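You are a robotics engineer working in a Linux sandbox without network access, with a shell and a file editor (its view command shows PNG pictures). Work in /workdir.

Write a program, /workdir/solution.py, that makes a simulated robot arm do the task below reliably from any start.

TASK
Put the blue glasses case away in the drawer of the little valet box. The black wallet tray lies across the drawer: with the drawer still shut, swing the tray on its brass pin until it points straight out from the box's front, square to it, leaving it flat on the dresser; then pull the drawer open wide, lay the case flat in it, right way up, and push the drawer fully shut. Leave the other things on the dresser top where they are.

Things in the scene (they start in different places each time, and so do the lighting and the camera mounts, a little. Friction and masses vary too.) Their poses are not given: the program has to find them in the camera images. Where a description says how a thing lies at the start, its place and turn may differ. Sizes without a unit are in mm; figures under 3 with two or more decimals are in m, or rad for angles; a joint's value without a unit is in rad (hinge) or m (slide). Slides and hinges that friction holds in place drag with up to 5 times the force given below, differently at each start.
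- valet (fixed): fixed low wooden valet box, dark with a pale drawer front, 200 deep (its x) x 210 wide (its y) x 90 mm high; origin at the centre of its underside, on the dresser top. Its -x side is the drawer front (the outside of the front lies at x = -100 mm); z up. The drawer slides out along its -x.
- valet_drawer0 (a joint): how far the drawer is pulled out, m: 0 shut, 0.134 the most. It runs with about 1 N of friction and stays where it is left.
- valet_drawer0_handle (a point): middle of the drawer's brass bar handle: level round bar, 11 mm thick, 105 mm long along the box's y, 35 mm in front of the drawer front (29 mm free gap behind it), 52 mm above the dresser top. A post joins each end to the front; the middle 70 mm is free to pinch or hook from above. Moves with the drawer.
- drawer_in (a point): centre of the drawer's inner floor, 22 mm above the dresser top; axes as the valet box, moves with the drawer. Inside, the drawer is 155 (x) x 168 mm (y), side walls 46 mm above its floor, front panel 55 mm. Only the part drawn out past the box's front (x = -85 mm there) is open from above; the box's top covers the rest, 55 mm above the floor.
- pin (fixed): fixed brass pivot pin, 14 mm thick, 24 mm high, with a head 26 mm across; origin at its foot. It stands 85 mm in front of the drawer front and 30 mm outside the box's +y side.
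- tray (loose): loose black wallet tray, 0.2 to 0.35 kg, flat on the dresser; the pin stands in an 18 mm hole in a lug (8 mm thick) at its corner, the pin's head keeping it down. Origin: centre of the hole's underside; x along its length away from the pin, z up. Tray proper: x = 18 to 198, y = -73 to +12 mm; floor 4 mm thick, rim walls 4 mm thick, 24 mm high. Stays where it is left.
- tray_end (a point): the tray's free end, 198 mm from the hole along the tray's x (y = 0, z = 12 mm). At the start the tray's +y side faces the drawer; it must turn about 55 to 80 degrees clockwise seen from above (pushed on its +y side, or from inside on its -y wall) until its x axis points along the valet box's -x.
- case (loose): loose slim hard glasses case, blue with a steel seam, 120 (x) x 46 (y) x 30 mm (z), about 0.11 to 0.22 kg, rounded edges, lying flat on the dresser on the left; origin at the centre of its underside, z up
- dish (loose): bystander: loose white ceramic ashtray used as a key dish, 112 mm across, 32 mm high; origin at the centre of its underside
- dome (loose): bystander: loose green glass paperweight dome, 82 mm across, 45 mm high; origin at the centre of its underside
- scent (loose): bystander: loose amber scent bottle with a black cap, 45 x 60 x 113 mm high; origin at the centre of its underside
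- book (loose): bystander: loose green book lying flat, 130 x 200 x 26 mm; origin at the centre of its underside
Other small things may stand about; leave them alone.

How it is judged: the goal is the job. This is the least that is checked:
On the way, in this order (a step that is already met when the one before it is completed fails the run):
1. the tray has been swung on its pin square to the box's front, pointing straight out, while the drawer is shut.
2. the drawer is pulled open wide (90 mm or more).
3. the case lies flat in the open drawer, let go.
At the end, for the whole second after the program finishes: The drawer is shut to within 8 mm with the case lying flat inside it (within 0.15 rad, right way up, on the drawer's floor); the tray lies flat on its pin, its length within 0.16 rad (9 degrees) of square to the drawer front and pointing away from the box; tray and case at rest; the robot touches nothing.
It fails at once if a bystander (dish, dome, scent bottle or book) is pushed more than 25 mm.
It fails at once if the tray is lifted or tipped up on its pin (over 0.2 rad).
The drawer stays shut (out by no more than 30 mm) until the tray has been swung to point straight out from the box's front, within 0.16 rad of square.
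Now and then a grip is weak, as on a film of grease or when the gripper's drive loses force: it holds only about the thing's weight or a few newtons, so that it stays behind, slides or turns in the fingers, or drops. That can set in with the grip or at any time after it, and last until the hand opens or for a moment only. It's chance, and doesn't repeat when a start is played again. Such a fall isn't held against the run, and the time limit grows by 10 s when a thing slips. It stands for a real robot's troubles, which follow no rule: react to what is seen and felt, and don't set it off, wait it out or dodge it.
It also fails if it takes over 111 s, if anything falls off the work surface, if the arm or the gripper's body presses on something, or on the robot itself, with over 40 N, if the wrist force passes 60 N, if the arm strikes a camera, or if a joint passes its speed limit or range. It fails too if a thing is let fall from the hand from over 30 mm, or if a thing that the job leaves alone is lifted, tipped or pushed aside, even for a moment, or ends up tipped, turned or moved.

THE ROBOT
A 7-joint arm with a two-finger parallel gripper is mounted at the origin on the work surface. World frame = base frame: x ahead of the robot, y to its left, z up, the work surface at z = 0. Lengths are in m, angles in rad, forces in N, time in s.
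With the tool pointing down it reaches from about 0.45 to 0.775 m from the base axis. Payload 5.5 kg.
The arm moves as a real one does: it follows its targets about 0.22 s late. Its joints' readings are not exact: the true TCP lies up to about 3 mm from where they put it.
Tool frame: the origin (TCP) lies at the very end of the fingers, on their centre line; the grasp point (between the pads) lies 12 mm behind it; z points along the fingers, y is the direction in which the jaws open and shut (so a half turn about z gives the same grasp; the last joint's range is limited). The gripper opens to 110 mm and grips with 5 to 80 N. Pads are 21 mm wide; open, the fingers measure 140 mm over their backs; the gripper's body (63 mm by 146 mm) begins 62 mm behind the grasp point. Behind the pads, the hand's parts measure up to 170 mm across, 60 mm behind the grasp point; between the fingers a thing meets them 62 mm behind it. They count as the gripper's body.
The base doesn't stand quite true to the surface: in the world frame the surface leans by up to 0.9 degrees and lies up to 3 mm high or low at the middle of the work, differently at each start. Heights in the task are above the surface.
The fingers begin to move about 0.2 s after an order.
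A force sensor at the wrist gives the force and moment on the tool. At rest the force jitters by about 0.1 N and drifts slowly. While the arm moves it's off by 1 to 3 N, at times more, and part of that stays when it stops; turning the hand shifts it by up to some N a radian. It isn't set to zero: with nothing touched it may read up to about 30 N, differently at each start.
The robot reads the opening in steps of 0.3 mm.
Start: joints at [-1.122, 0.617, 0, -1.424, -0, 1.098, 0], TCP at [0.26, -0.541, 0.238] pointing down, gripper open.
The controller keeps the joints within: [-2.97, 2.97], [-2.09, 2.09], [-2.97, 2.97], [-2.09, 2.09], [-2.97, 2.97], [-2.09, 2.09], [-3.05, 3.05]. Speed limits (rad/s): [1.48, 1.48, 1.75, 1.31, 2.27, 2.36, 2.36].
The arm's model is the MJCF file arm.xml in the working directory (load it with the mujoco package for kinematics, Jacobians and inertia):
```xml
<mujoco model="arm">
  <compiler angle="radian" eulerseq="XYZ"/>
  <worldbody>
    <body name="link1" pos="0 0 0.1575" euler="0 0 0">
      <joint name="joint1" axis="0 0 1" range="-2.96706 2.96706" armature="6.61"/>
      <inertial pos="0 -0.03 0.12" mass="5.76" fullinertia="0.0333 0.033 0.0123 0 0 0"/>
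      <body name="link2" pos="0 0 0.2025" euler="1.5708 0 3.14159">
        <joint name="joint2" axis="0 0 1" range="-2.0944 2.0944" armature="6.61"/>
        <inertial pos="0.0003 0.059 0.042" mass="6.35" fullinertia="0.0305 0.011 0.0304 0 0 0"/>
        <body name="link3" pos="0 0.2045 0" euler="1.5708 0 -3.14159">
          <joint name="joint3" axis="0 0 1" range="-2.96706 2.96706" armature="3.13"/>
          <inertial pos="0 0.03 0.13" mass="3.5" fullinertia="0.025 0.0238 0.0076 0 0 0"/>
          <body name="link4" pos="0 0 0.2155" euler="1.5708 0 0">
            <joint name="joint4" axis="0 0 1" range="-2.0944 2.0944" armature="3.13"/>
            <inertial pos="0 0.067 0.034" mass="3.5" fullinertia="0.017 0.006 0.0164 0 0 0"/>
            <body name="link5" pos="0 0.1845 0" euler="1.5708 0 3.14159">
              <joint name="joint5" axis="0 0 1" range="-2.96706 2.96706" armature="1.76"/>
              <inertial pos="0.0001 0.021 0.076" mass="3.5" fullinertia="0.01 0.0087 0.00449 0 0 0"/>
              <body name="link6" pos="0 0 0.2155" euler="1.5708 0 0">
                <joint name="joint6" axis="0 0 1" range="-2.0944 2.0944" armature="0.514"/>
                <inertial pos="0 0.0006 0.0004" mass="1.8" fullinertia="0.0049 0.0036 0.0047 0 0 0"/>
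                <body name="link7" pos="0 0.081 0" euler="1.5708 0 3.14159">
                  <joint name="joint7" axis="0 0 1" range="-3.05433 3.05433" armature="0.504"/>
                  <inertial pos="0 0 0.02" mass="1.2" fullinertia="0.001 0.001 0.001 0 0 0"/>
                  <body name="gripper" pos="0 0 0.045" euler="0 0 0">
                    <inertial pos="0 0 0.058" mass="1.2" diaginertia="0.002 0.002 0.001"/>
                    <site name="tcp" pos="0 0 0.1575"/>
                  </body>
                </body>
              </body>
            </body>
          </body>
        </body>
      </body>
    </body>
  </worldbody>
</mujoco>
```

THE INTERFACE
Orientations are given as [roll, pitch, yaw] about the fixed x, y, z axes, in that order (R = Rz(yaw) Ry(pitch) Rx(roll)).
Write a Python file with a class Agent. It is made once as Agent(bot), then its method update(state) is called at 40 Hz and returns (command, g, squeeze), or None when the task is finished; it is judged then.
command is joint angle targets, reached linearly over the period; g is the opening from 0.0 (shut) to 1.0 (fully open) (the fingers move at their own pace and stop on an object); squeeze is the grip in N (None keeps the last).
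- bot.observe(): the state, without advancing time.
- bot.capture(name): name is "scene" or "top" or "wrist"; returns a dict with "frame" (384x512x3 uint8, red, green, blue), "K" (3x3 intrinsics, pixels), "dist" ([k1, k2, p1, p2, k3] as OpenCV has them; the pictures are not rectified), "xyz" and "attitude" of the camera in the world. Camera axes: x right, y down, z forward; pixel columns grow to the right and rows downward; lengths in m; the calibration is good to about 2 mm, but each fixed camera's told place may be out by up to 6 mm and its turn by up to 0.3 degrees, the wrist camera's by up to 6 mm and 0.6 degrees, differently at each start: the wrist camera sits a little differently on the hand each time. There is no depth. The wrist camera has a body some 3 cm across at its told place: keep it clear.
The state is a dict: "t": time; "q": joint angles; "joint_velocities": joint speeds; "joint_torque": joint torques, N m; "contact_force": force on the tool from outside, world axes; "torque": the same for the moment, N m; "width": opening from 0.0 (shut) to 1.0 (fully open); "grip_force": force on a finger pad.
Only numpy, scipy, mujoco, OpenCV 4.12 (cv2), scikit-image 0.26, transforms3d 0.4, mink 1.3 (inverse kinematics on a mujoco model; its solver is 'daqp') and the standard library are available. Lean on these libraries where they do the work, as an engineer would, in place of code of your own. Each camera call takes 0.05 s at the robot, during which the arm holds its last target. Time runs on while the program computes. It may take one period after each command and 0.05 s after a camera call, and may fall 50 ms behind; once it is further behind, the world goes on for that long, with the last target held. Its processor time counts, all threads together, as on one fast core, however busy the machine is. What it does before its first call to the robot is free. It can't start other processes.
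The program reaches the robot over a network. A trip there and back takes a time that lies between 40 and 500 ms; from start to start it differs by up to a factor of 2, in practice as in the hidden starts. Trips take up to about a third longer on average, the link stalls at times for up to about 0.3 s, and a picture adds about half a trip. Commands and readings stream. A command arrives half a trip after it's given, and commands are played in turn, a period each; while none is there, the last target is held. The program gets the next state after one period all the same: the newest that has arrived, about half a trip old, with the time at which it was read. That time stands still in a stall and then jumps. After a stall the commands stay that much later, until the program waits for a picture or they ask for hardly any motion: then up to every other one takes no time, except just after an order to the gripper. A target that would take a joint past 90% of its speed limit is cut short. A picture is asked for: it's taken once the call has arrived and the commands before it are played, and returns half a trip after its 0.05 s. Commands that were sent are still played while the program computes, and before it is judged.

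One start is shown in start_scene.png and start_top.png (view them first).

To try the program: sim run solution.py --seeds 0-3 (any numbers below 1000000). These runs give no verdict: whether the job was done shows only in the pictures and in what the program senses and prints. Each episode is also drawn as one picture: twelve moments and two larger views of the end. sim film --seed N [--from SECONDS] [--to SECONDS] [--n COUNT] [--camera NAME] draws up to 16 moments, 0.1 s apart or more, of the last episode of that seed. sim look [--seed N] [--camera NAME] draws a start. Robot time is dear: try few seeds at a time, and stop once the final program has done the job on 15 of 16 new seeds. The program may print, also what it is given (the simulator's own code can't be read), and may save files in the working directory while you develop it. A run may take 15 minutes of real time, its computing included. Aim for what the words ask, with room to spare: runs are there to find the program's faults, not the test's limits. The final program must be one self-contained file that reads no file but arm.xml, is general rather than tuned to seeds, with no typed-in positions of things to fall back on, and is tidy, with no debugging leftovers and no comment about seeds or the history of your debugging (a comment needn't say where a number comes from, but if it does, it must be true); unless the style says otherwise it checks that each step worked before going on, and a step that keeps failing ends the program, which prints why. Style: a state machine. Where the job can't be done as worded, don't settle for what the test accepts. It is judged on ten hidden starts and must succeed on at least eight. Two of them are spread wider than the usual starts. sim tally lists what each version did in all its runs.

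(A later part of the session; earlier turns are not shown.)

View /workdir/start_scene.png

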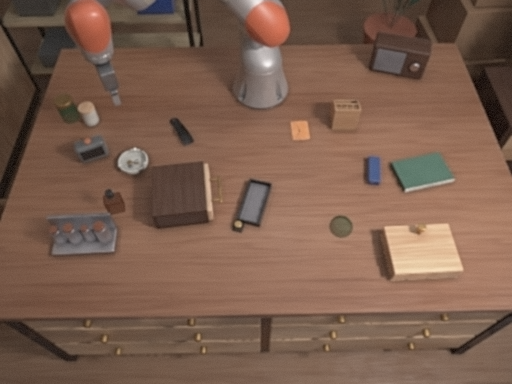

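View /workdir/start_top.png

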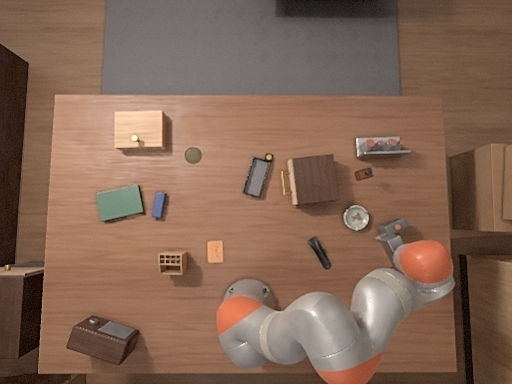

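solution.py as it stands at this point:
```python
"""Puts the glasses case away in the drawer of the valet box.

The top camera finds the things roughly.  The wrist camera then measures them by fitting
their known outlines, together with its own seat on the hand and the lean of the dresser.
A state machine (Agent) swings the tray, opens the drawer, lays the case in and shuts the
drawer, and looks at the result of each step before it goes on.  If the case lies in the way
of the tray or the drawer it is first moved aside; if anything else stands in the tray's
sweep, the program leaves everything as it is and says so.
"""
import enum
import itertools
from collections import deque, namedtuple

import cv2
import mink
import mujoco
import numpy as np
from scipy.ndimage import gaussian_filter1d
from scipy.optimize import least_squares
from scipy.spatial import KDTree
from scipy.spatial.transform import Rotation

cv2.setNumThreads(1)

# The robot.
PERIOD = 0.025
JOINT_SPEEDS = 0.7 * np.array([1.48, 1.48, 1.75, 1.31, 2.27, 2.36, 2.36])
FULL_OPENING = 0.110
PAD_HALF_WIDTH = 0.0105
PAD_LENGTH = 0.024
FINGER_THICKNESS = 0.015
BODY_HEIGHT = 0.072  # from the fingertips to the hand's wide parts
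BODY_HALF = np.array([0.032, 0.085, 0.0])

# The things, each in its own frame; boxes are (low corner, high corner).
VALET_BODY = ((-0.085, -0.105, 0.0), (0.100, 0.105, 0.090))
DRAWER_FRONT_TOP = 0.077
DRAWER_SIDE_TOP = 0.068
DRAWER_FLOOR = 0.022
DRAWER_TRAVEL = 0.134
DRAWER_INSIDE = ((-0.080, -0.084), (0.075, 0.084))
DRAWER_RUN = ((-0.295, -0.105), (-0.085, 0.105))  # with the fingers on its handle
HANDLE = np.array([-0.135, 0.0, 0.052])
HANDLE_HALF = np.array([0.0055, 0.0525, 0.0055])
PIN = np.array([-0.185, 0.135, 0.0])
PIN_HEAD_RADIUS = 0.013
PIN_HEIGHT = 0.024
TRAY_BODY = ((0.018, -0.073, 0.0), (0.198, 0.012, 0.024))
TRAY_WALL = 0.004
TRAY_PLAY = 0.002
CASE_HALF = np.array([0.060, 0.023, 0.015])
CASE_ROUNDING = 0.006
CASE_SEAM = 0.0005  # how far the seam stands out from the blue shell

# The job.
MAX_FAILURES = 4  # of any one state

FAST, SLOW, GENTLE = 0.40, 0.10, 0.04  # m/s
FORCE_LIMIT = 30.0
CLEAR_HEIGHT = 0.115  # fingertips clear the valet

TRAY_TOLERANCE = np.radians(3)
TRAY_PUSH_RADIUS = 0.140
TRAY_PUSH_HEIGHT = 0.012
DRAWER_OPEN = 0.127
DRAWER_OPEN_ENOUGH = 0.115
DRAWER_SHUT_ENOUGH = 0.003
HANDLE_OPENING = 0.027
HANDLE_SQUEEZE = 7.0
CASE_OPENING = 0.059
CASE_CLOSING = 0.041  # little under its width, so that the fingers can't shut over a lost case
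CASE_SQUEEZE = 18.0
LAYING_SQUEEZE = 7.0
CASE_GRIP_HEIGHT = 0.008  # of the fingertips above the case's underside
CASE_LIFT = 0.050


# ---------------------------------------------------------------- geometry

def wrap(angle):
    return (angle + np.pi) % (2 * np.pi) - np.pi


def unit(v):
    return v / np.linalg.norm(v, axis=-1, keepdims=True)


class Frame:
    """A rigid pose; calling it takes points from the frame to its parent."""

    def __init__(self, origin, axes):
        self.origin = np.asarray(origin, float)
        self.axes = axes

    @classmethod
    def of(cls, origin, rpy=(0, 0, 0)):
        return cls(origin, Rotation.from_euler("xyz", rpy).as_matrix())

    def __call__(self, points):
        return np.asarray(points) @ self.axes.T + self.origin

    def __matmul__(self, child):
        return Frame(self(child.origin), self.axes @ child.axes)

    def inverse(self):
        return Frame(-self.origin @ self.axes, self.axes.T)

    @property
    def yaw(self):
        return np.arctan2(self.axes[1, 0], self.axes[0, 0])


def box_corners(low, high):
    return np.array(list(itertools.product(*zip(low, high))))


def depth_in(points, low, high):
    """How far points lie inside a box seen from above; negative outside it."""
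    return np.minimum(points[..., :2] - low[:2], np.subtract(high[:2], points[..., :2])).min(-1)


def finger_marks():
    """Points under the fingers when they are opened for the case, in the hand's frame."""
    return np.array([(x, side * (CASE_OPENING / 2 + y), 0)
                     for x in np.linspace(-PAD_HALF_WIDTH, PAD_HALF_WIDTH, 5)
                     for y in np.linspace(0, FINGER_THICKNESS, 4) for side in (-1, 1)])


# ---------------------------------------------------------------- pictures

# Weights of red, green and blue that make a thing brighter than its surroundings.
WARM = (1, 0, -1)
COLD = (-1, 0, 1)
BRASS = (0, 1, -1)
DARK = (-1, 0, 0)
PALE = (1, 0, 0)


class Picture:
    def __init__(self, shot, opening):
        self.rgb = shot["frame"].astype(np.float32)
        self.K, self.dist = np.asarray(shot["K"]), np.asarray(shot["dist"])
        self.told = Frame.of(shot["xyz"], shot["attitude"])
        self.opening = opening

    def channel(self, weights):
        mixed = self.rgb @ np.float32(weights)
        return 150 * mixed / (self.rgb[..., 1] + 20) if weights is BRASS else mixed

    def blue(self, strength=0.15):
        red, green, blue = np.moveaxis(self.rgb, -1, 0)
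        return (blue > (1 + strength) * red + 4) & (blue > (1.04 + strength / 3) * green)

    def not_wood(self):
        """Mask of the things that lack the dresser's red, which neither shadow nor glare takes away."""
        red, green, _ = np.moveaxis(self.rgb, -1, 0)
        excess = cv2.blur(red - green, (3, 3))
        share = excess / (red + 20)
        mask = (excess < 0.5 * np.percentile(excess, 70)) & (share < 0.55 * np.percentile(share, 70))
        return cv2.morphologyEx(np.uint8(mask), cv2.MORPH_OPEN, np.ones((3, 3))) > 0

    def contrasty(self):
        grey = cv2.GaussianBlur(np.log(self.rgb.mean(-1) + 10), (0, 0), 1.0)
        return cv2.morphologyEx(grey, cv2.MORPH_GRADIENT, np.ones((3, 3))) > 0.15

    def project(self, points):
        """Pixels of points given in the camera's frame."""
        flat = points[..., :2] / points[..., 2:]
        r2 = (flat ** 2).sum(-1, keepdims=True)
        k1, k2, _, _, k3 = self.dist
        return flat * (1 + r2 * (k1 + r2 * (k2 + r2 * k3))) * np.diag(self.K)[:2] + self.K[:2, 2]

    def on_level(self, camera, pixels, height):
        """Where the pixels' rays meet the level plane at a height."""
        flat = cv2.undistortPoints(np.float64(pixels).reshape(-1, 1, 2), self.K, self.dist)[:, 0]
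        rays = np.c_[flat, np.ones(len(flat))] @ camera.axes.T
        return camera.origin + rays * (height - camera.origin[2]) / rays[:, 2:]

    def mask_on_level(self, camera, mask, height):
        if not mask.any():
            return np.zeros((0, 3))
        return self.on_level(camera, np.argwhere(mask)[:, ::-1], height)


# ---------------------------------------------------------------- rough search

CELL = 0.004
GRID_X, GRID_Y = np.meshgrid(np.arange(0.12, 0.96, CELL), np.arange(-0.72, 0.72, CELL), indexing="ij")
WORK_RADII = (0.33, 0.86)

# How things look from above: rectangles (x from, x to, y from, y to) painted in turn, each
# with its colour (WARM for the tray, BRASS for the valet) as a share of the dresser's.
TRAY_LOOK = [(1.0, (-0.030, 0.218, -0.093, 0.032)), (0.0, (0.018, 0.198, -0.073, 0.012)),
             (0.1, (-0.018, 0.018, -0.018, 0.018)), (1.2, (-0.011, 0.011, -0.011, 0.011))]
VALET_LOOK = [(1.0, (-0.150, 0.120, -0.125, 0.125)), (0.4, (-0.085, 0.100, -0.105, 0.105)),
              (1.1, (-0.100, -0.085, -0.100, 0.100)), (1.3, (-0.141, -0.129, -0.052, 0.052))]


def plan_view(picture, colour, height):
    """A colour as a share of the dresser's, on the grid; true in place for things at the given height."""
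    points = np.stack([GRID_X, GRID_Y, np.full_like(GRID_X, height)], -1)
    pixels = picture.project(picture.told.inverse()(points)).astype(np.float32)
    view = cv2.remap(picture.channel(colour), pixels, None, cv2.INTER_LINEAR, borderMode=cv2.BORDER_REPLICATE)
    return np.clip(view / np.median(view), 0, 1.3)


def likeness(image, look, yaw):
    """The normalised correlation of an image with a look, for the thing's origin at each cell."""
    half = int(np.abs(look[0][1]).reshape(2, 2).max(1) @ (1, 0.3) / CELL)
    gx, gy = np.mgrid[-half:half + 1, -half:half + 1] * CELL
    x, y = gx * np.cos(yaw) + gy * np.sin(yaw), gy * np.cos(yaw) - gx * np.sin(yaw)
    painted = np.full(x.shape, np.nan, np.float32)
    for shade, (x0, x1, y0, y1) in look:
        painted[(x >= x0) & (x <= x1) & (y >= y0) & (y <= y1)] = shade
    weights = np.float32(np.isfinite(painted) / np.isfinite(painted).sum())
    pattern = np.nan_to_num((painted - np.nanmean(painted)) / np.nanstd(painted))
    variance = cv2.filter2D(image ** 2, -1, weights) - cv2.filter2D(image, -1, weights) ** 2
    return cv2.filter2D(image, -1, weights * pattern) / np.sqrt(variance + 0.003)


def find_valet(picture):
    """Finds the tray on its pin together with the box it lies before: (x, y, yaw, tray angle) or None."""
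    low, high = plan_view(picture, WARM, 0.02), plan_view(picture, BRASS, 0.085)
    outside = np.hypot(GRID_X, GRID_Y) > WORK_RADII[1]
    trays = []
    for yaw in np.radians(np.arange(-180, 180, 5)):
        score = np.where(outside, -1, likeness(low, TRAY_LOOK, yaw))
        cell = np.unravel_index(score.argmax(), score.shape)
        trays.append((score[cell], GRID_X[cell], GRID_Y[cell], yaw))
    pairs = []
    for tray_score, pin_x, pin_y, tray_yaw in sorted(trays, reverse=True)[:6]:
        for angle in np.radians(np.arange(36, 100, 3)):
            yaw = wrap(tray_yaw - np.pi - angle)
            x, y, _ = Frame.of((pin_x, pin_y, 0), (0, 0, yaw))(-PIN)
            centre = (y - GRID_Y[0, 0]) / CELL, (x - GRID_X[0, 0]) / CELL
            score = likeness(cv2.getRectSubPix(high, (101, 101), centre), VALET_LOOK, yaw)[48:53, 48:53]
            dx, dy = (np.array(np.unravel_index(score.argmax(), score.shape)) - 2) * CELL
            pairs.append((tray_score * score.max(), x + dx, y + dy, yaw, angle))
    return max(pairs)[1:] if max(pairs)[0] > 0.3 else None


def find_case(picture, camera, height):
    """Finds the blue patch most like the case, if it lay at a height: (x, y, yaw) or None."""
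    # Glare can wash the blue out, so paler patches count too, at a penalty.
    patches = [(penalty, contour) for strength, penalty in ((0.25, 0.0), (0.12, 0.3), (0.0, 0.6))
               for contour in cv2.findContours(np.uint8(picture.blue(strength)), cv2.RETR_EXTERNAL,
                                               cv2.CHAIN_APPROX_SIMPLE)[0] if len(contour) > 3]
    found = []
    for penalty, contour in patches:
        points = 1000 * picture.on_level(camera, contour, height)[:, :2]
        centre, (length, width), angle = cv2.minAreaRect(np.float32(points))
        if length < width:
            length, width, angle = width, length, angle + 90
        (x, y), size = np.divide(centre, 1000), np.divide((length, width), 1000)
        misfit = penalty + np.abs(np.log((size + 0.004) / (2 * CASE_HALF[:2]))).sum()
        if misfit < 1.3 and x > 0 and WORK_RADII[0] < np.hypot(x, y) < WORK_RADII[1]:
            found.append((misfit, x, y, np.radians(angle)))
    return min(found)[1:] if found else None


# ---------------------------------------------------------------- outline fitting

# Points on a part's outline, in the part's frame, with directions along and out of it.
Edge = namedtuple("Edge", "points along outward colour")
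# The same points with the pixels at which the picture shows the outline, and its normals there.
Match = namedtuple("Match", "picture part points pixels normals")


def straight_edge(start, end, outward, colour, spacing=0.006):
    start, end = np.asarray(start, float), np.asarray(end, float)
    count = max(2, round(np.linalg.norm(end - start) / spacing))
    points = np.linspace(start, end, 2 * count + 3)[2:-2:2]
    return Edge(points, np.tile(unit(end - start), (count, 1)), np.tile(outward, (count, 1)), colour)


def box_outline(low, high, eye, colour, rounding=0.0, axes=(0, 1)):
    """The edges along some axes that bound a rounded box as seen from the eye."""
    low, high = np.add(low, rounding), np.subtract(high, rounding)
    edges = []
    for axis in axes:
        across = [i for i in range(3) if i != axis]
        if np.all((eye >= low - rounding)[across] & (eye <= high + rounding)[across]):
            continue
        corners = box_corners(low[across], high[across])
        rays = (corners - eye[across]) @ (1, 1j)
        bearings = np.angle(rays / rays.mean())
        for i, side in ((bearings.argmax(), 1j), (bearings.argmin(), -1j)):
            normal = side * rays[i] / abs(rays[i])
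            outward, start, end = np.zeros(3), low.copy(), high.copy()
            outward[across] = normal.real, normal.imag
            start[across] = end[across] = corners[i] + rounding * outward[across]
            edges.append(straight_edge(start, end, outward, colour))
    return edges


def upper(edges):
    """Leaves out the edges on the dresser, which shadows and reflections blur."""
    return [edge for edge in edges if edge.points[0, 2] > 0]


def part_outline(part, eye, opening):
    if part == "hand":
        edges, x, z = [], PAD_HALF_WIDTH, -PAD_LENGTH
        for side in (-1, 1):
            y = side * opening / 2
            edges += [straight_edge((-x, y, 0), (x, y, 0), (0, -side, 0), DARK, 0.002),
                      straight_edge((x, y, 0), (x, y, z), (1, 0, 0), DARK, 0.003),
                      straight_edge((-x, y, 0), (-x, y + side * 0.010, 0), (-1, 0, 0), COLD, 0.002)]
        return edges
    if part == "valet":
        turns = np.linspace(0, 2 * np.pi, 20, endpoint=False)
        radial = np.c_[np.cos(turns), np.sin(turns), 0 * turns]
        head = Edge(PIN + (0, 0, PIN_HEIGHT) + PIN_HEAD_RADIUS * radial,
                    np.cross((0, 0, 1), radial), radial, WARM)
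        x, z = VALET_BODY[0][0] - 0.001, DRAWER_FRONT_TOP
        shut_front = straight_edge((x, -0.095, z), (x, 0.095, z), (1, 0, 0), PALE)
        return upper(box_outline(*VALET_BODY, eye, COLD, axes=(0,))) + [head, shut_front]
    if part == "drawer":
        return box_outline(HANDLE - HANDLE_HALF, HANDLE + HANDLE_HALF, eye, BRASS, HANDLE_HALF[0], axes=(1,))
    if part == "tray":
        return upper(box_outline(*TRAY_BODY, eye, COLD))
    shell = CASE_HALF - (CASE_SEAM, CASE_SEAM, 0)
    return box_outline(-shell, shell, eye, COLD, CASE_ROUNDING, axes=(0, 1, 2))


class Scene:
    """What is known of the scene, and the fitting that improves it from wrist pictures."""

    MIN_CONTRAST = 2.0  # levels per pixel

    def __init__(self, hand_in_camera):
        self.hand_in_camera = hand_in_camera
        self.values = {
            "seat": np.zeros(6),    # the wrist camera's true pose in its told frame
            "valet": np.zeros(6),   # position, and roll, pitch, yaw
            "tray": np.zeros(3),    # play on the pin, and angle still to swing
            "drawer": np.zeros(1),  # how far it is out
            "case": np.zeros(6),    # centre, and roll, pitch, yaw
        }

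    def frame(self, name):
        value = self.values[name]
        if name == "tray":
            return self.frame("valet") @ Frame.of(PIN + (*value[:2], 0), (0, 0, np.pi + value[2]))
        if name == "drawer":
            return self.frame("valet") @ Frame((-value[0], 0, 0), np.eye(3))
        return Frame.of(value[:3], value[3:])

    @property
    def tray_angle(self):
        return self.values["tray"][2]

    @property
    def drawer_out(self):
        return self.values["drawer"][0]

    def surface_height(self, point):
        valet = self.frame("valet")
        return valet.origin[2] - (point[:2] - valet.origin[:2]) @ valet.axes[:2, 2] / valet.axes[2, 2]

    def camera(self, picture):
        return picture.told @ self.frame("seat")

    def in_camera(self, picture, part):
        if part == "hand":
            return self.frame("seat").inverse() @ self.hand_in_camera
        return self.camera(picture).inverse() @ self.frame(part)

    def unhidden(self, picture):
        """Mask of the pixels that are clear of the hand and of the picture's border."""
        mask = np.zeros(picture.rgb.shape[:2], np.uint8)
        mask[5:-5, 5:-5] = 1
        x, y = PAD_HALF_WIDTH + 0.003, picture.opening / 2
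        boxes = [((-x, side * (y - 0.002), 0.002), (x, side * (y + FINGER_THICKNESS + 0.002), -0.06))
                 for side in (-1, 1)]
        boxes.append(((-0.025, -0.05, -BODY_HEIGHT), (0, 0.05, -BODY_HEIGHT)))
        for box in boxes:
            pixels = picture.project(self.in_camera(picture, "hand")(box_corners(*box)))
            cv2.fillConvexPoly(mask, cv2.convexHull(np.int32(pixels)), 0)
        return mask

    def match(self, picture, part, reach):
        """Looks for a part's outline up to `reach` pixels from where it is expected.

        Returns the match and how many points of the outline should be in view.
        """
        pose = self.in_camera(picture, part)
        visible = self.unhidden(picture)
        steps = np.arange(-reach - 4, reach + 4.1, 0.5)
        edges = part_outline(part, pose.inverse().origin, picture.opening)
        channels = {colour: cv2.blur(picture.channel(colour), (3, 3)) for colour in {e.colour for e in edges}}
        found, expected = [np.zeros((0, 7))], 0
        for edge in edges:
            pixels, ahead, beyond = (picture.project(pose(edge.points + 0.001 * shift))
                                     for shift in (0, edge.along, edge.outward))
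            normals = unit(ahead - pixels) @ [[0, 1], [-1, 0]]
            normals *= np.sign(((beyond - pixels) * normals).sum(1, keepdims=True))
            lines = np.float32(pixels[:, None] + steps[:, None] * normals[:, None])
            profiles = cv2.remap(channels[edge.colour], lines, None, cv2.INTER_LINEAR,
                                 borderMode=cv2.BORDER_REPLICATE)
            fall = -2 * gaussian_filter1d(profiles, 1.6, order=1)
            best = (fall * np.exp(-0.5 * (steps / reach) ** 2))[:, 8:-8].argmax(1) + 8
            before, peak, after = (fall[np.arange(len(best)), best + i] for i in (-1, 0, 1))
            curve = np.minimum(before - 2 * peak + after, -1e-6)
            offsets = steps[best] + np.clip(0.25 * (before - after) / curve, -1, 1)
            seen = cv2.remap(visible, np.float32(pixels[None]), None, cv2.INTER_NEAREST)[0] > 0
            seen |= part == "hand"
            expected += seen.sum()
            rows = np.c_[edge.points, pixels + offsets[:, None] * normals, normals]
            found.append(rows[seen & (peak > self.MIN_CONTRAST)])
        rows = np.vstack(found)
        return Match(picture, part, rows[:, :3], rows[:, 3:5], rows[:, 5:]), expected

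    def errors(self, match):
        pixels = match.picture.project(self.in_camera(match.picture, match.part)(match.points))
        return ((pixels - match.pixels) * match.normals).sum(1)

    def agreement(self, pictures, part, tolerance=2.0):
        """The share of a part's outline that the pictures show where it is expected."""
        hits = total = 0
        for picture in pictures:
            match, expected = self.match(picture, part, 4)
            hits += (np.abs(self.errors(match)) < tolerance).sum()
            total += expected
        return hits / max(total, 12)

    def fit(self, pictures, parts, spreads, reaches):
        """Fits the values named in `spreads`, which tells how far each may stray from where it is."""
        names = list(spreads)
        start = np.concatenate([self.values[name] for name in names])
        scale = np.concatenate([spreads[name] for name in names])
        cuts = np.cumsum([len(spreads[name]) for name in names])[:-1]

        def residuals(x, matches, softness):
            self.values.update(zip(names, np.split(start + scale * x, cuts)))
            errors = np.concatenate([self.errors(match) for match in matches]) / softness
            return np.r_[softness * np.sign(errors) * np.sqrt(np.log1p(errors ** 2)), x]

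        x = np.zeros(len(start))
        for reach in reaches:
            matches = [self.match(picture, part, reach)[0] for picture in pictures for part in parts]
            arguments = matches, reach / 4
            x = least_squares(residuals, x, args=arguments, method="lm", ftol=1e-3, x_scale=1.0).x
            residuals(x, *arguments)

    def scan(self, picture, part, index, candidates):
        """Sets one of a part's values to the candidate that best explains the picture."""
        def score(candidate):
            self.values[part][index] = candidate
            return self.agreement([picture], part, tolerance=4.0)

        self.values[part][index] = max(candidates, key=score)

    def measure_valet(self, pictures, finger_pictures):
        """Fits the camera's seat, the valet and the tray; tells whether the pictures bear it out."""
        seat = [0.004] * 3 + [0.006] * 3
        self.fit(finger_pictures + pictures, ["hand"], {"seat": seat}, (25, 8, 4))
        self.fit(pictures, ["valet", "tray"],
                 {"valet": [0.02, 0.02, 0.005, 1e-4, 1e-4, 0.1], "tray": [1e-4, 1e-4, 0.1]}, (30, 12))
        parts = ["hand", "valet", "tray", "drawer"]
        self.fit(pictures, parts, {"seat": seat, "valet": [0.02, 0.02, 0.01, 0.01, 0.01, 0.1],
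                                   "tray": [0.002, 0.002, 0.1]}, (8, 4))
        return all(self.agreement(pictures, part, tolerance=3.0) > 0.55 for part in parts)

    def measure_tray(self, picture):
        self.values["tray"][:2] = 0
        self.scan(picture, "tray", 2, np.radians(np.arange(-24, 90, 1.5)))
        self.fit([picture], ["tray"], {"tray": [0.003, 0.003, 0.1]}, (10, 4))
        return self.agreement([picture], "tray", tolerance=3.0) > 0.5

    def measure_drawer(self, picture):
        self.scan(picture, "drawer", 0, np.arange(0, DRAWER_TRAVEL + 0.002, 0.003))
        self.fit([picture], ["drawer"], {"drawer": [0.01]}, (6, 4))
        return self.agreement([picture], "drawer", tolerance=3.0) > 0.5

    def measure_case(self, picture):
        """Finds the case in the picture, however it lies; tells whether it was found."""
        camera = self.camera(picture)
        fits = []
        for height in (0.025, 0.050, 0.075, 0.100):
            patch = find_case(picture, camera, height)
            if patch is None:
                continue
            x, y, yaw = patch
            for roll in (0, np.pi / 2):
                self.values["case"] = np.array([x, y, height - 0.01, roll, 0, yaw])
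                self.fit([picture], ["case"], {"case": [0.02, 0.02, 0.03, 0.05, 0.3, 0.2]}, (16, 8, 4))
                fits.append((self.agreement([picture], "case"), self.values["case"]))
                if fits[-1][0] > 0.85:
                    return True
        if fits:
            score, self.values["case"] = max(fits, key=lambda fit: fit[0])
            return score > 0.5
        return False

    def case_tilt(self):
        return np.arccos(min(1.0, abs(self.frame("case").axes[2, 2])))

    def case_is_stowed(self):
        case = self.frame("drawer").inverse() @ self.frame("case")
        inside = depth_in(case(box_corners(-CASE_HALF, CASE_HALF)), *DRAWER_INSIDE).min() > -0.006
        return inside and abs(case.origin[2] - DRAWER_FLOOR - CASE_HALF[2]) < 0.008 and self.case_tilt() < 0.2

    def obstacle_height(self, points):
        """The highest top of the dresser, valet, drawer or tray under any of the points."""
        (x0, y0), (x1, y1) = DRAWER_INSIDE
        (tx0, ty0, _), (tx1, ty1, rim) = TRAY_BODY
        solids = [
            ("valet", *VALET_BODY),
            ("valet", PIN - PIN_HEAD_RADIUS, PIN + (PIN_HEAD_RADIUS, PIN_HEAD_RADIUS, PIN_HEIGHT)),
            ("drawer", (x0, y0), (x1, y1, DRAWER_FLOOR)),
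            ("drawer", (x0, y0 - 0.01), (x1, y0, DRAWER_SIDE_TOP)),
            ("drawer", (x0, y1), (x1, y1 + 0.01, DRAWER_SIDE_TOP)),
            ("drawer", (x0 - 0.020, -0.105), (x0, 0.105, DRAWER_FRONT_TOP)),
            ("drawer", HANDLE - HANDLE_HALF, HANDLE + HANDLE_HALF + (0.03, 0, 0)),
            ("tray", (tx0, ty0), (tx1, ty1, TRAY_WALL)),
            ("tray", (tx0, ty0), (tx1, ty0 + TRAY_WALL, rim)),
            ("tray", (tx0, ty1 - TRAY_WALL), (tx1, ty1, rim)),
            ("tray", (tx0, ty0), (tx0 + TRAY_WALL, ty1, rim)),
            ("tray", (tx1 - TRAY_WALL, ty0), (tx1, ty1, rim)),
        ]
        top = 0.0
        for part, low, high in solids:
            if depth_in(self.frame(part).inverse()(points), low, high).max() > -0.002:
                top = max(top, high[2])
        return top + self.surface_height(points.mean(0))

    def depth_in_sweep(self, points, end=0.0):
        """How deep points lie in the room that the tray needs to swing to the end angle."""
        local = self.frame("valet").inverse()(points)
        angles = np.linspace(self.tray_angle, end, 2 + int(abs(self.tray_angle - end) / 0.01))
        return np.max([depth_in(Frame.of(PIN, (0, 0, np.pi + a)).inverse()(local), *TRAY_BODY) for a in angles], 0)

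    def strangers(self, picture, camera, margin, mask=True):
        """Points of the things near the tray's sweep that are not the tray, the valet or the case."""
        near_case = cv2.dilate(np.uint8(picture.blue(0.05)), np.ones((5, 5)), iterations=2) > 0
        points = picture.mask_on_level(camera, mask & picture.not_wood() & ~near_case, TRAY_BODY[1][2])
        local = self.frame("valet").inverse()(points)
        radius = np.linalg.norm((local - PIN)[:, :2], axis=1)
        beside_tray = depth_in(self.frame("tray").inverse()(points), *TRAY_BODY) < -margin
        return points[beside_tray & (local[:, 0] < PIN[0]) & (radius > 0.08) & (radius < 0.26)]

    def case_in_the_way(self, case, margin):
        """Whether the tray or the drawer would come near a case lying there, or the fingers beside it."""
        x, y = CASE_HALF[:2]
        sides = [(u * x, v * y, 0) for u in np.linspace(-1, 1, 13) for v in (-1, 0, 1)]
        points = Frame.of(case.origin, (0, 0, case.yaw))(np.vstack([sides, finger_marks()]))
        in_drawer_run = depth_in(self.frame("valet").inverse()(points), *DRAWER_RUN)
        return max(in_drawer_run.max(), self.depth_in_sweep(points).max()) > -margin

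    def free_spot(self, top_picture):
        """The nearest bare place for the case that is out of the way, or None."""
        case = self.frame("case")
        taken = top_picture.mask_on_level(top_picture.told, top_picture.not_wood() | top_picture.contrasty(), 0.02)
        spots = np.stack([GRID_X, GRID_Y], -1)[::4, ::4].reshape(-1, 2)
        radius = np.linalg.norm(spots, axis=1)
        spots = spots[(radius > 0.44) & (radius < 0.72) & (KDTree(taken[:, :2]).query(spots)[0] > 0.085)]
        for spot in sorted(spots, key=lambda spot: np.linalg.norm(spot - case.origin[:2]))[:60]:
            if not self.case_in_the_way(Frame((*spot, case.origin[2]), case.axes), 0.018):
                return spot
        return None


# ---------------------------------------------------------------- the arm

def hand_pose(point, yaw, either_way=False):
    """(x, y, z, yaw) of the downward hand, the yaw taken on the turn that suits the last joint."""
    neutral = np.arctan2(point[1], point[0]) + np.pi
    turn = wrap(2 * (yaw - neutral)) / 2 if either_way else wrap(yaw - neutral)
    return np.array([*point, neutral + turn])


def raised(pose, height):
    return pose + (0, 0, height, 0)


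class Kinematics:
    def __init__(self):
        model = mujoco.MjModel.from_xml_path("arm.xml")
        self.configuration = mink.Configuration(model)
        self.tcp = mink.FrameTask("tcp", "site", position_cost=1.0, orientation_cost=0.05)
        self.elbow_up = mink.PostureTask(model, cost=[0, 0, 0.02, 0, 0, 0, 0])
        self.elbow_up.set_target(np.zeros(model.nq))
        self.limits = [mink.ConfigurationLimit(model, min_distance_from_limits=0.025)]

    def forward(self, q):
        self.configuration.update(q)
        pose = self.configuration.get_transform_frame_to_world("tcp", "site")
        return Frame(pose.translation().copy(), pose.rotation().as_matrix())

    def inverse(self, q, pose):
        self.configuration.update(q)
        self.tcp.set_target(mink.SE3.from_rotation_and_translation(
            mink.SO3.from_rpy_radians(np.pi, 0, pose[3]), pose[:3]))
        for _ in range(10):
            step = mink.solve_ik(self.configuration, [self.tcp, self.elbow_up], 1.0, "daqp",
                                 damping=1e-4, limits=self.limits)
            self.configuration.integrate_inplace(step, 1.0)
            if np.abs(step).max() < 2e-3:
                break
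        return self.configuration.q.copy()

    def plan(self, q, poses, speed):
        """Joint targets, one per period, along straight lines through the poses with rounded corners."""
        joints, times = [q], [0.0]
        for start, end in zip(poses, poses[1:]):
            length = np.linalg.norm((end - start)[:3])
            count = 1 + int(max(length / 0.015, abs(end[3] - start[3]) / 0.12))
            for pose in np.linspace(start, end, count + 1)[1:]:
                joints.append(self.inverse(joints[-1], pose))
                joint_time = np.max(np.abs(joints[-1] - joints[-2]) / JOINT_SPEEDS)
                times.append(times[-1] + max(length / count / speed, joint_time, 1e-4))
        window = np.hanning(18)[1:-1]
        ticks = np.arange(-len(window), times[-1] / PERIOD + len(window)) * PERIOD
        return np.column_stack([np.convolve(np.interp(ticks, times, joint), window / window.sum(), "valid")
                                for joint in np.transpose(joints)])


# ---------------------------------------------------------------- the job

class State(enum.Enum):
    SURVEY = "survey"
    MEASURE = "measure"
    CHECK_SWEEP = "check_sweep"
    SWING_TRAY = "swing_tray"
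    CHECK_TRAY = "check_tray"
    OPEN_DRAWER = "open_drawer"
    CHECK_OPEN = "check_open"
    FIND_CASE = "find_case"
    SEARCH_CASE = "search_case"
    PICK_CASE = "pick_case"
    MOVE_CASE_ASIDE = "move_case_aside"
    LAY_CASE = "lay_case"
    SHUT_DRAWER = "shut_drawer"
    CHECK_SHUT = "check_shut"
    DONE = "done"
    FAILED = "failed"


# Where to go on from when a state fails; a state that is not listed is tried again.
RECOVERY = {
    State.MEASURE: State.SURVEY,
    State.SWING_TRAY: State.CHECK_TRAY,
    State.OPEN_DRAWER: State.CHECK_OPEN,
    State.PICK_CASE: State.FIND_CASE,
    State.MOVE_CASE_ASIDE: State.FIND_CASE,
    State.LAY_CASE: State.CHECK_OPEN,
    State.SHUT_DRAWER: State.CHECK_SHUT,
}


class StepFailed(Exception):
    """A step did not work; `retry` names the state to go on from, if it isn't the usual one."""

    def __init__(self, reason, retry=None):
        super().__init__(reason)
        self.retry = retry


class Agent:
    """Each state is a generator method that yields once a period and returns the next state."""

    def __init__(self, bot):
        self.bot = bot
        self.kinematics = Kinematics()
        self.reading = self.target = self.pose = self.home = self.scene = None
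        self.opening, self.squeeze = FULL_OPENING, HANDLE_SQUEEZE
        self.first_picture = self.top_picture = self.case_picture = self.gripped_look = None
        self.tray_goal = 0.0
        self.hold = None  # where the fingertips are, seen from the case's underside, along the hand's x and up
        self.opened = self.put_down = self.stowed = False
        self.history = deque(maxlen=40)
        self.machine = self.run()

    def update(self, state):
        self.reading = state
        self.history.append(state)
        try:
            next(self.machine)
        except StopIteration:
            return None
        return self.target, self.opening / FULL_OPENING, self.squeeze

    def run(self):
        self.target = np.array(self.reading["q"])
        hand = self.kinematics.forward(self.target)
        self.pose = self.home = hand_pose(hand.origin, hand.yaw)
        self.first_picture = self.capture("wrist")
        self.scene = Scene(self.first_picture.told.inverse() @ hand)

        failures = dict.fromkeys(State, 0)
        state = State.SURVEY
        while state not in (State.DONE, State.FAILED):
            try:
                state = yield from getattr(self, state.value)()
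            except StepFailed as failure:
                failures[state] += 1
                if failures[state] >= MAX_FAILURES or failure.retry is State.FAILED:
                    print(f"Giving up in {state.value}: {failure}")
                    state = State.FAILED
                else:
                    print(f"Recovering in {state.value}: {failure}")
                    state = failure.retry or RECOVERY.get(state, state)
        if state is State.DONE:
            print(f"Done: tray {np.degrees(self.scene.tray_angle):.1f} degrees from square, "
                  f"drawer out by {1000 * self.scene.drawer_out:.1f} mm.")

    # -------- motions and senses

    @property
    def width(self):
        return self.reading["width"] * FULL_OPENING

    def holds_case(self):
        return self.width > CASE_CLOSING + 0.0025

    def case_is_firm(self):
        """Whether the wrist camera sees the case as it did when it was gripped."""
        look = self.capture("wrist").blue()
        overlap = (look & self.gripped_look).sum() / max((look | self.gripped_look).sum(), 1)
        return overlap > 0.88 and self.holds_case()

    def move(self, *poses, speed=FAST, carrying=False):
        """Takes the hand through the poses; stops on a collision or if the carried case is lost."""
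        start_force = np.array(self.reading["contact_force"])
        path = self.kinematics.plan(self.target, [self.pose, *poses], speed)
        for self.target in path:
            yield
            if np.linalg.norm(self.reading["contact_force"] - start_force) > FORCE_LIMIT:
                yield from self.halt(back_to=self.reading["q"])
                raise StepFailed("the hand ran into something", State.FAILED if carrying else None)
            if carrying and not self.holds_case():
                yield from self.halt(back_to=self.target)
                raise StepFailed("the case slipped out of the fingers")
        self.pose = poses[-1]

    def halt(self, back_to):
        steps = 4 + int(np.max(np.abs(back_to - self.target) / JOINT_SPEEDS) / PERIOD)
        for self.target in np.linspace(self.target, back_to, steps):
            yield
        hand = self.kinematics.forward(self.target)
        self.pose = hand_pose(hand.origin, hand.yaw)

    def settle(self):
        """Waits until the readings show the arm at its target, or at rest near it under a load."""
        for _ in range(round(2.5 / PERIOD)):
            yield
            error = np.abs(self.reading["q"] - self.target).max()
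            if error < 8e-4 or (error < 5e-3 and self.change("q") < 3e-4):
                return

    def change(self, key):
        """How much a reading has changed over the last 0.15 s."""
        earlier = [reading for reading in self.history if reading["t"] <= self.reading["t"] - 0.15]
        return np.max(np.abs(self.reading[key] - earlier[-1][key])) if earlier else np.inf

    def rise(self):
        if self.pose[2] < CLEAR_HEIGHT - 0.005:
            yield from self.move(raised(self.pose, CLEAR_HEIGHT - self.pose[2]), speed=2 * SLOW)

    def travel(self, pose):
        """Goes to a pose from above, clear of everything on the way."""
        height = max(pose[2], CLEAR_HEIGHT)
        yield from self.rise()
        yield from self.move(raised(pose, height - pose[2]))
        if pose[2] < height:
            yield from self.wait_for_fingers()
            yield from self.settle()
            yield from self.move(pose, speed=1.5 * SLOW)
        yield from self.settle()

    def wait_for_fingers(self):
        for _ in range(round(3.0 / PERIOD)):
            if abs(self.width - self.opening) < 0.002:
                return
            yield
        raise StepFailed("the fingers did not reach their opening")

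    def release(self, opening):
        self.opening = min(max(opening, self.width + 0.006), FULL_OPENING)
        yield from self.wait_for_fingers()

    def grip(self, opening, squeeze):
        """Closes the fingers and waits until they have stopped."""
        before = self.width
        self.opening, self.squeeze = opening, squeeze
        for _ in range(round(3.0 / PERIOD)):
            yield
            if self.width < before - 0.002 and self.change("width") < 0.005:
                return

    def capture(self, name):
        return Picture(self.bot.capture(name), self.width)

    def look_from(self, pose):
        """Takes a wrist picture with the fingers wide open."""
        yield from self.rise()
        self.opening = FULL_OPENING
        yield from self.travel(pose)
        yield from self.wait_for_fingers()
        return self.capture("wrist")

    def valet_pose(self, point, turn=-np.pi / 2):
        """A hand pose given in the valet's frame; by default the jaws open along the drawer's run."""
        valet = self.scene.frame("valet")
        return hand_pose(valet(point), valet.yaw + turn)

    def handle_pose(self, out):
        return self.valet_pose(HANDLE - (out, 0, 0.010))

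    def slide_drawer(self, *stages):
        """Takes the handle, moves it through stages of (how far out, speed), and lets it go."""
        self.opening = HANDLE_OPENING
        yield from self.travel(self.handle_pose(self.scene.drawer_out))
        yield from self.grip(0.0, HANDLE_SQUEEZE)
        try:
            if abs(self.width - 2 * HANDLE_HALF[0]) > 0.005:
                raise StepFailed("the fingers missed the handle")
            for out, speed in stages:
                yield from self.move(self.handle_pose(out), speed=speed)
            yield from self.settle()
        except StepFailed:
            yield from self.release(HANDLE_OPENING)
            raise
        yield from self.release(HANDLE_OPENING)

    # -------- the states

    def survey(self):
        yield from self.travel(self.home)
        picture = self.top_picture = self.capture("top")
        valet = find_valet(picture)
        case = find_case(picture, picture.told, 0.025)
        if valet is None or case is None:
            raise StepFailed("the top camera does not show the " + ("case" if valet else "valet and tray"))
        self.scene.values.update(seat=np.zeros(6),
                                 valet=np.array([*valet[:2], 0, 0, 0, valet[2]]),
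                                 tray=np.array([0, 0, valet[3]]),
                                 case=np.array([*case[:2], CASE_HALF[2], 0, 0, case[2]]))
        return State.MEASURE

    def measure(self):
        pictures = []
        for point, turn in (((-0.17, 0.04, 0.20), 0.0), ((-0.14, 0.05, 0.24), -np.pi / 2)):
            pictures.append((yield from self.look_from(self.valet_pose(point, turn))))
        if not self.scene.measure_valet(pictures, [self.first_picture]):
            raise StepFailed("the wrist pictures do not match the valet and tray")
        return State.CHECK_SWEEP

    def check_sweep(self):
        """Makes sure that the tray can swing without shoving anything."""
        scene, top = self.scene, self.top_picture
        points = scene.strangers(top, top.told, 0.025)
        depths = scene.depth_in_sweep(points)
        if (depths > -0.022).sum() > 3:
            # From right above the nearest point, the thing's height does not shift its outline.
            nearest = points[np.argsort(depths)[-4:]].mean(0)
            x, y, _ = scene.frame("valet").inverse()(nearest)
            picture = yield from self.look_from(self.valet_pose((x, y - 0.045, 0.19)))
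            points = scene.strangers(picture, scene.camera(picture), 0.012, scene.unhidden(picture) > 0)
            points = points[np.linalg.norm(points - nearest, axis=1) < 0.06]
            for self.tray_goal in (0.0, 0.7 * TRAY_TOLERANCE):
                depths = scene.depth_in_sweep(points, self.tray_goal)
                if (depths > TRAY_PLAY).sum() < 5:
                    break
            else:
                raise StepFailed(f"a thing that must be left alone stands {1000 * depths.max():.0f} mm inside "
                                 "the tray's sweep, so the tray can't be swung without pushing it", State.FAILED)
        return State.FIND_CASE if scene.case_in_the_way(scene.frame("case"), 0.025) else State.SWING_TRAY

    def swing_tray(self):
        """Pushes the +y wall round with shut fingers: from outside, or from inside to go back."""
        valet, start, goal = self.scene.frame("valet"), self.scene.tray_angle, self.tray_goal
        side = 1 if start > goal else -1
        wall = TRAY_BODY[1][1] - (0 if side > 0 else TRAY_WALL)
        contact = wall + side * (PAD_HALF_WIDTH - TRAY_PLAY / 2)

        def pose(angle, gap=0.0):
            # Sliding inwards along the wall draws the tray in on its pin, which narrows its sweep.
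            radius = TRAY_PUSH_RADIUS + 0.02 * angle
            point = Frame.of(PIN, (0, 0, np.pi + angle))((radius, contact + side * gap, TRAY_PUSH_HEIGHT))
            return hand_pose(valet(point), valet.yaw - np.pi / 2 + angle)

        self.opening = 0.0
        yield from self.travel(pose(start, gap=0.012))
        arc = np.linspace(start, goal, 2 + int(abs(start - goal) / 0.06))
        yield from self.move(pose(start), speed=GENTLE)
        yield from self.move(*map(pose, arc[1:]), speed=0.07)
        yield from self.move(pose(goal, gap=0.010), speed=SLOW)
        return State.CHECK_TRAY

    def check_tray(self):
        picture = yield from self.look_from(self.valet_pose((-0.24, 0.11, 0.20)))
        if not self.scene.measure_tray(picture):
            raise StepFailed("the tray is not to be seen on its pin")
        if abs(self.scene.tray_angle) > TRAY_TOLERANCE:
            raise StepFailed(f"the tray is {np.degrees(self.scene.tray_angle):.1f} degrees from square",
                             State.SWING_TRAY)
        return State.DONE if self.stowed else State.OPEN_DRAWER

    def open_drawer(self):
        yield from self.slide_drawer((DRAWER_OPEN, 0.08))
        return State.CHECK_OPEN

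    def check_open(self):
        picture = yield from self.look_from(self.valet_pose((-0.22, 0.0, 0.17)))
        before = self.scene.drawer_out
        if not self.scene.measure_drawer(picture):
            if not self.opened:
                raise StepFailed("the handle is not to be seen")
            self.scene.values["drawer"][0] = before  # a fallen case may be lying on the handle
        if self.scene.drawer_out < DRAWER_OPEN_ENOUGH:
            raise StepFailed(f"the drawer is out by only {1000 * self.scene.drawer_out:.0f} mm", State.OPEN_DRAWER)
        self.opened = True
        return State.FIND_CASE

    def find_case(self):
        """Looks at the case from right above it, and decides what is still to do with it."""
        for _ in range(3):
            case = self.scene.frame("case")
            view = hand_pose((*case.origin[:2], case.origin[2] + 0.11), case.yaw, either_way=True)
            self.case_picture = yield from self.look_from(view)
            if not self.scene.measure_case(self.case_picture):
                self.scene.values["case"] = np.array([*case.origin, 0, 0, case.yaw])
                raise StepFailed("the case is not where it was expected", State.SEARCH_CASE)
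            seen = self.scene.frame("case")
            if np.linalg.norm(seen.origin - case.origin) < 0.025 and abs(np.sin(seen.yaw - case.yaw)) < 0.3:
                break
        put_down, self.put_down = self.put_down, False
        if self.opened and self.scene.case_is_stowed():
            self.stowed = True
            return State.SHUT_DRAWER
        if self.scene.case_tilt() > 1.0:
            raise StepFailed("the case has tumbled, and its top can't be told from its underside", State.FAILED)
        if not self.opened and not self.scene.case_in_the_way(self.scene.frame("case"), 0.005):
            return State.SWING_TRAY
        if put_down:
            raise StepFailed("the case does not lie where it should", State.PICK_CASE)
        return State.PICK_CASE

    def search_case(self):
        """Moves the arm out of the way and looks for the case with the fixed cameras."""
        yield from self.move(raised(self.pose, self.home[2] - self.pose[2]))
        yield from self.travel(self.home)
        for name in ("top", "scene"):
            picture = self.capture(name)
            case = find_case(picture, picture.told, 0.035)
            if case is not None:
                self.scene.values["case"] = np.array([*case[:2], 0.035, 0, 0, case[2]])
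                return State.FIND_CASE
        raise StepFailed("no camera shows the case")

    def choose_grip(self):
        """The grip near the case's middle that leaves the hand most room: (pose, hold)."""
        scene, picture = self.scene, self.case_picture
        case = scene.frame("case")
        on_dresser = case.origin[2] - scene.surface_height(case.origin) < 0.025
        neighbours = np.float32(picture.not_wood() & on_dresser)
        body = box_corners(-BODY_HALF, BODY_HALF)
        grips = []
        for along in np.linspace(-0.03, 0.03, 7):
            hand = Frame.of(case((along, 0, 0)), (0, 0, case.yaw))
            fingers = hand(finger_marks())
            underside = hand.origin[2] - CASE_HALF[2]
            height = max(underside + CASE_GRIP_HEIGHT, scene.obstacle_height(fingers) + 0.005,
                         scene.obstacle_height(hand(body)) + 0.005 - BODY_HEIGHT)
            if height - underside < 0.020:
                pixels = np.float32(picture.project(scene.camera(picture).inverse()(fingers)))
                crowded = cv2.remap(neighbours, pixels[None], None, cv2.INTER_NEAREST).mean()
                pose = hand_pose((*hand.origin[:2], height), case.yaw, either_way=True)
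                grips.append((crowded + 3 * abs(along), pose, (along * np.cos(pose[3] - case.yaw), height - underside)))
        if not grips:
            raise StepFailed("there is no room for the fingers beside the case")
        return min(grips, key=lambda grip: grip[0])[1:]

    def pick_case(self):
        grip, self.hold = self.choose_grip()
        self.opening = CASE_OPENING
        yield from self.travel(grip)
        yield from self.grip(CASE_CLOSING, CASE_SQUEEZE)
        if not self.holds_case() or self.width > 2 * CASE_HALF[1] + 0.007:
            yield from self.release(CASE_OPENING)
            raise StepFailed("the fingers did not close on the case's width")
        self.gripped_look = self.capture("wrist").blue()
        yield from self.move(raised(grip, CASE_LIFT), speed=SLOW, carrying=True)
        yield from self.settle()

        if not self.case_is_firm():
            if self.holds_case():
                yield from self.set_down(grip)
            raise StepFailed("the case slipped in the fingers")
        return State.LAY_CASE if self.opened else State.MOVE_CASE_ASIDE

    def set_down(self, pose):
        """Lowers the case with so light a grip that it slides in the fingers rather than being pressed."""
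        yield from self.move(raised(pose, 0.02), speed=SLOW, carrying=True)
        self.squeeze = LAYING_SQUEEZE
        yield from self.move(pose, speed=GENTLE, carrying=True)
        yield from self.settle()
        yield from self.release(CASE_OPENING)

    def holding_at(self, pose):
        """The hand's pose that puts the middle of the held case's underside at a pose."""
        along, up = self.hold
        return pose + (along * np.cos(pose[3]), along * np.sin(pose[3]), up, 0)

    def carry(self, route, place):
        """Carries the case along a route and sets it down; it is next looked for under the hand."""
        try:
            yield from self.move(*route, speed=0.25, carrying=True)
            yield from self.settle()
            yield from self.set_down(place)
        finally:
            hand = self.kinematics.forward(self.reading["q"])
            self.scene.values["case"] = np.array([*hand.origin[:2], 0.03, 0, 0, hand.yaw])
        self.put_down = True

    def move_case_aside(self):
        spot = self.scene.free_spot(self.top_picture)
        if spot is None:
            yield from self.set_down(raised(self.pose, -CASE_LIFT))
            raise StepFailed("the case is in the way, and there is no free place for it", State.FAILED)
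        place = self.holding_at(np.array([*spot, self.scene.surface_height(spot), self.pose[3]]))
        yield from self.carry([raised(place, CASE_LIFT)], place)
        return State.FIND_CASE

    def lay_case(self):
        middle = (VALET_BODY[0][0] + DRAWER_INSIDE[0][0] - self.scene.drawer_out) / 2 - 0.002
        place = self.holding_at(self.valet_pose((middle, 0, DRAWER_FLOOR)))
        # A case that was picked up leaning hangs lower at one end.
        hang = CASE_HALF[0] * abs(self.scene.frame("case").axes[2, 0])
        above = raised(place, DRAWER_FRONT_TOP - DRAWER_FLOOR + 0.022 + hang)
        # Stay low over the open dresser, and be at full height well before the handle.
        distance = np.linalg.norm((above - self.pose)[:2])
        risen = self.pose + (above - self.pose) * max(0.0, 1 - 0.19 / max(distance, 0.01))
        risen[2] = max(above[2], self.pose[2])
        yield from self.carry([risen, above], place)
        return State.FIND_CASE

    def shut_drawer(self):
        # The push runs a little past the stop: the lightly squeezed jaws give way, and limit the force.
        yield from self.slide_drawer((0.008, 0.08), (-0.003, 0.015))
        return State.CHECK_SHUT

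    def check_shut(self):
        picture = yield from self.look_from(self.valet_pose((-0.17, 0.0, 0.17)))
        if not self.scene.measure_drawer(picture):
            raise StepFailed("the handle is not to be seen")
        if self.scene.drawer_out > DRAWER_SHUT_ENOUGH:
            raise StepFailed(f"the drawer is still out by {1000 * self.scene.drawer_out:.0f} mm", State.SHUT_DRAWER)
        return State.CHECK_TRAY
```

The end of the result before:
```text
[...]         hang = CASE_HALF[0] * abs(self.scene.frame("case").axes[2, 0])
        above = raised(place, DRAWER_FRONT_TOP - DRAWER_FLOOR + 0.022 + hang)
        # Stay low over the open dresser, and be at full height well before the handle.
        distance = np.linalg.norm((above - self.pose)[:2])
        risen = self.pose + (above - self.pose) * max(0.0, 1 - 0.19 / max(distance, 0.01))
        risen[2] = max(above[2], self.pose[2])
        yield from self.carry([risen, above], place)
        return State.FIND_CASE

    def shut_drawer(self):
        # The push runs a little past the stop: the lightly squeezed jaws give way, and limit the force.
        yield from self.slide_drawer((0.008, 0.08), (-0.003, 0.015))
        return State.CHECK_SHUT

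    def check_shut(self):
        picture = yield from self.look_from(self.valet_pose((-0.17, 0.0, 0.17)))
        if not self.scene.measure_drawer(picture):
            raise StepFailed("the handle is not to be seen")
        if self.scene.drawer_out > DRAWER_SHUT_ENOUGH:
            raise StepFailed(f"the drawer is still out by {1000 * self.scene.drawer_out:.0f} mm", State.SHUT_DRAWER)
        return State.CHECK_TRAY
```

```bash
cd /workdir; python - <<'E'
def rep(s,a,b):
    assert s.count(a)==1,a
    return s.replace(a,b)
s=open('solution.py').read()
s=rep(s,"DRAWER_FRONT_TOP - DRAWER_FLOOR + 0.022 + hang","DRAWER_FRONT_TOP - DRAWER_FLOOR + CASE_CLEARANCE + hang")
s=rep(s,"CASE_LIFT = 0.050\n","CASE_LIFT = 0.050\nCASE_CLEARANCE = 0.035  # over the drawer front, with room for the case to sag in the fingers\n")
s=rep(s,'''        self.configuration = mink.Configuration(model)''','''        model.joint("joint4").range[1] = -0.3  # the elbow never straightens; the hand tilts instead
        self.configuration = mink.Configuration(model)''')
s=rep(s,'''        return points[beside_tray & (local''','''        beside_case = depth_in(self.frame("case").inverse()(points), -CASE_HALF, CASE_HALF) < -0.012
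        return points[beside_tray & beside_case & (local''')
s=rep(s,"""                grips.append((crowded + 3 * abs(along), pose, (along * np.cos(pose[3] - case.yaw), height - underside)))""","""                hold = along * np.cos(pose[3] - case.yaw), height - underside
                grips.append((crowded + 3 * abs(along), pose, hold))""")
s=rep(s,"def find_case(picture, camera, height):","def find_blue_patch(picture, camera, height):")
s=s.replace("= find_case(picture","= find_blue_patch(picture")
s=rep(s,"""        mixed = self.rgb @ np.float32(weights)
""",'''        """The colours mixed by the weights; BRASS is divided by the brightness, to be free of shading."""
        mixed = self.rgb @ np.float32(weights)
''')
open('solution.py','w').write(s)
E
cat > dev/t7.py <<'E'
import pickle,glob,sys
exec(open('solution.py').read())
np.set_printoptions(precision=2,suppress=True,linewidth=160);rng=np.random.default_rng(0)
seen=set()
for d in sorted(glob.glob('data/r_*')):
    fs=sorted(glob.glob(d+'/pic_*measure.pkl'))[-2:];L=[pickle.load(open(f,'rb')) for f in fs];P=[Picture(l[0],l[1]) for l in L]
    l=pickle.load(open(glob.glob(d+'/pic_01*')[0],'rb'));p0=Picture(l[0],l[1]);v,o,a=L[1][3]
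    key=tuple(v['valet'].round(2))
    if key in seen: continue
    seen.add(key);out=[]
    for k in range(6):
        S=Scene(Frame(o,a));S.values={n:x.copy() for n,x in v.items()}
        if k: S.values['valet']+=rng.uniform(-1,1,6)*(.008,.008,0,0,0,.05);S.values['tray'][2]+=rng.uniform(-.05,.05)
        ok=S.measure_valet(P,[p0]);h=np.r_[S.frame('valet')(HANDLE),S.tray_angle*.2]
        if not k: h0=h;ag=[S.agreement(P,x,3.) for x in ('hand','valet','tray','drawer')]
        else: out.append((1 if ok else -1)*1e3*np.linalg.norm(h-h0))
    print(d[-12:],np.array(ag),np.array(out))
K=Kinematics();q0=np.array([-1.122,.617,0,-1.424,0,1.098,0]);worst=[]
for x in (.42,.5,.66):
  for y in (-.47,-.1):
    for yaw in np.radians([-110,-70]):
        V=Frame.of((x,y,0),(0,0,yaw));vp=lambda p,t=-np.pi/2:hand_pose(V(p),yaw+t)
        tp=lambda a:vp(Frame.of(PIN,(0,0,np.pi+a))((.14+.02*a,.022,.012)),-np.pi/2+a)
        seq=[vp((-.17,.04,.2),0),vp((-.14,.05,.24)),vp((-.39,.14,.19)),tp(1.4),tp(0),vp((-.24,.11,.2)),vp((-.135,0,.042)),vp((-.262,0,.042)),vp((-.148,0,.12)),vp((-.148,0,.03))]
        q=q0;h=K.forward(q);p=hand_pose(h.origin,h.yaw);e=[];t=[];sp=0
        for s in seq:
            path=K.plan(q,[p,s],.4);q=path[-1];p=s;h=K.forward(q);e.append(1e3*np.linalg.norm(h.origin-s[:3]));t.append(np.degrees(np.arccos(min(1,-h.axes[2,2]))));sp=max(sp,(abs(np.diff(path,axis=0))/PERIOD/JOINT_SPEEDS).max())
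        print(x,y,round(np.degrees(yaw)),'err',np.round(e,1),'tilt',np.round(t),round(sp,2))
E
python dev/t7.py
```

```text
_217943_8581 [0.96 1.   0.95 0.97] [0.02 0.04 0.01 0.03 0.01]
_218100_9908 [1.   1.   0.95 0.94] [0.06 0.03 0.02 0.04 0.03]
_218100_9910 [0.95 1.   0.95 0.95] [0.03 0.02 0.02 0.03 0.03]
_218100_9911 [0.95 1.   0.94 0.81] [0.01 0.02 0.02 0.02 0.01]
_218100_9913 [0.95 1.   0.94 0.95] [0.03 0.04 0.03 0.02 0.04]
218812_18444 [1.   1.   0.94 0.94] [0.01 0.01 0.01 0.02 0.02]
218812_18445 [0.96 1.   0.95 0.98] [0.02 0.01 0.02 0.01 0.02]
218812_18446 [0.96 1.   0.94 0.95] [0.02 0.02 0.02 0.02 0.01]
218812_18447 [0.92 0.98 0.94 0.98] [0.03 0.03 0.03 0.02 0.04]
218822_19416 [1.   0.99 0.96 0.94] [0.02 0.03 0.02 0.03 0.02]
218969_24670 [0.93 0.82 0.94 0.98] [0.03 0.03 0.01 0.01 0.02]
218969_24671 [0.99 0.99 0.96 0.95] [0.01 0.01 0.01 0.01 0.04]
218969_24674 [0.95 0.99 0.94 0.89] [0.02 0.03 0.02 0.02 0.03]
218969_24675 [0.98 1.   0.96 0.91] [0.01 0.02 0.02 0.03 0.  ]
219005_26916 [0.98 0.97 0.94 0.98] [0.03 0.02 0.   0.02 0.03]
219005_26968 [0.96 1.   0.94 0.95] [0.01 0.02 0.01 0.04 0.02]
219006_26971 [0.96 0.91 0.96 0.95] [0.03 0.01 0.02 0.02 0.02]
219008_27259 [0.92 1.   0.94 0.98] [0.03 0.04 0.01 0.06 0.01]
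0.42 -0.47 -110 err [0. 0. 0. 0. 0. 0. 0. 0. 0. 0.] tilt [0. 0. 0. 0. 0. 0. 0. 0. 0. 0.] 1.0
0.42 -0.47 -70 err [0.  0.  0.  0.  0.  0.  0.  0.6 0.  0. ] tilt [0. 0. 0. 0. 0. 0. 0. 4. 0. 0.] 1.0
0.42 -0.1 -110 err [0. 0. 0. 0. 0. 0. 0. 0. 0. 0.] tilt [0. 0. 0. 0. 0. 0. 0. 0. 0. 0.] 1.0
0.42 -0.1 -70 err [0.  0.  0.  2.5 0.  0.  1.3 1.7 1.4 1.4] tilt [ 0.  0.  0. 16.  0.  0.  8. 11.  9.  9.] 1.0
0.5 -0.47 -110 err [0. 0. 0. 0. 0. 0. 0. 0. 0. 0.] tilt [0. 0. 0. 0. 0. 0. 0. 0. 0. 0.] 1.0
0.5 -0.47 -70 err [0. 0. 0. 0. 0. 0. 0. 0. 0. 0.] tilt [0. 0. 0. 0. 0. 0. 0. 0. 0. 0.] 1.0
0.5 -0.1 -110 err [0. 0. 0. 0. 0. 0. 0. 0. 0. 0.] tilt [0. 0. 0. 0. 0. 0. 0. 0. 0. 0.] 1.0
0.5 -0.1 -70 err [0.  0.  0.  0.2 0.  0.  0.  0.  0.  0. ] tilt [0. 0. 0. 1. 0. 0. 0. 0. 0. 0.] 1.0
0.66 -0.47 -110 err [0.7 1.2 4.3 0.  3.2 2.8 0.  0.  0.  0. ] tilt [ 4.  8. 27.  0. 19. 18.  0.  0.  0.  0.] 1.0
0.66 -0.47 -70 err [0. 0. 0. 0. 0. 0. 0. 0. 0. 0.] tilt [0. 0. 0. 0. 0. 0. 0. 0. 0. 0.] 1.0
0.66 -0.1 -110 err [0.  0.  4.9 0.  2.9 1.5 0.  0.  0.  0. ] tilt [ 0.  0. 30.  0. 17. 10.  0.  0.  0.  0.] 1.0
0.66 -0.1 -70 err [0. 0. 0. 0. 0. 0. 0. 0. 0. 0.] tilt [0. 0. 0. 0. 0. 0. 0. 0. 0. 0.] 1.0
```

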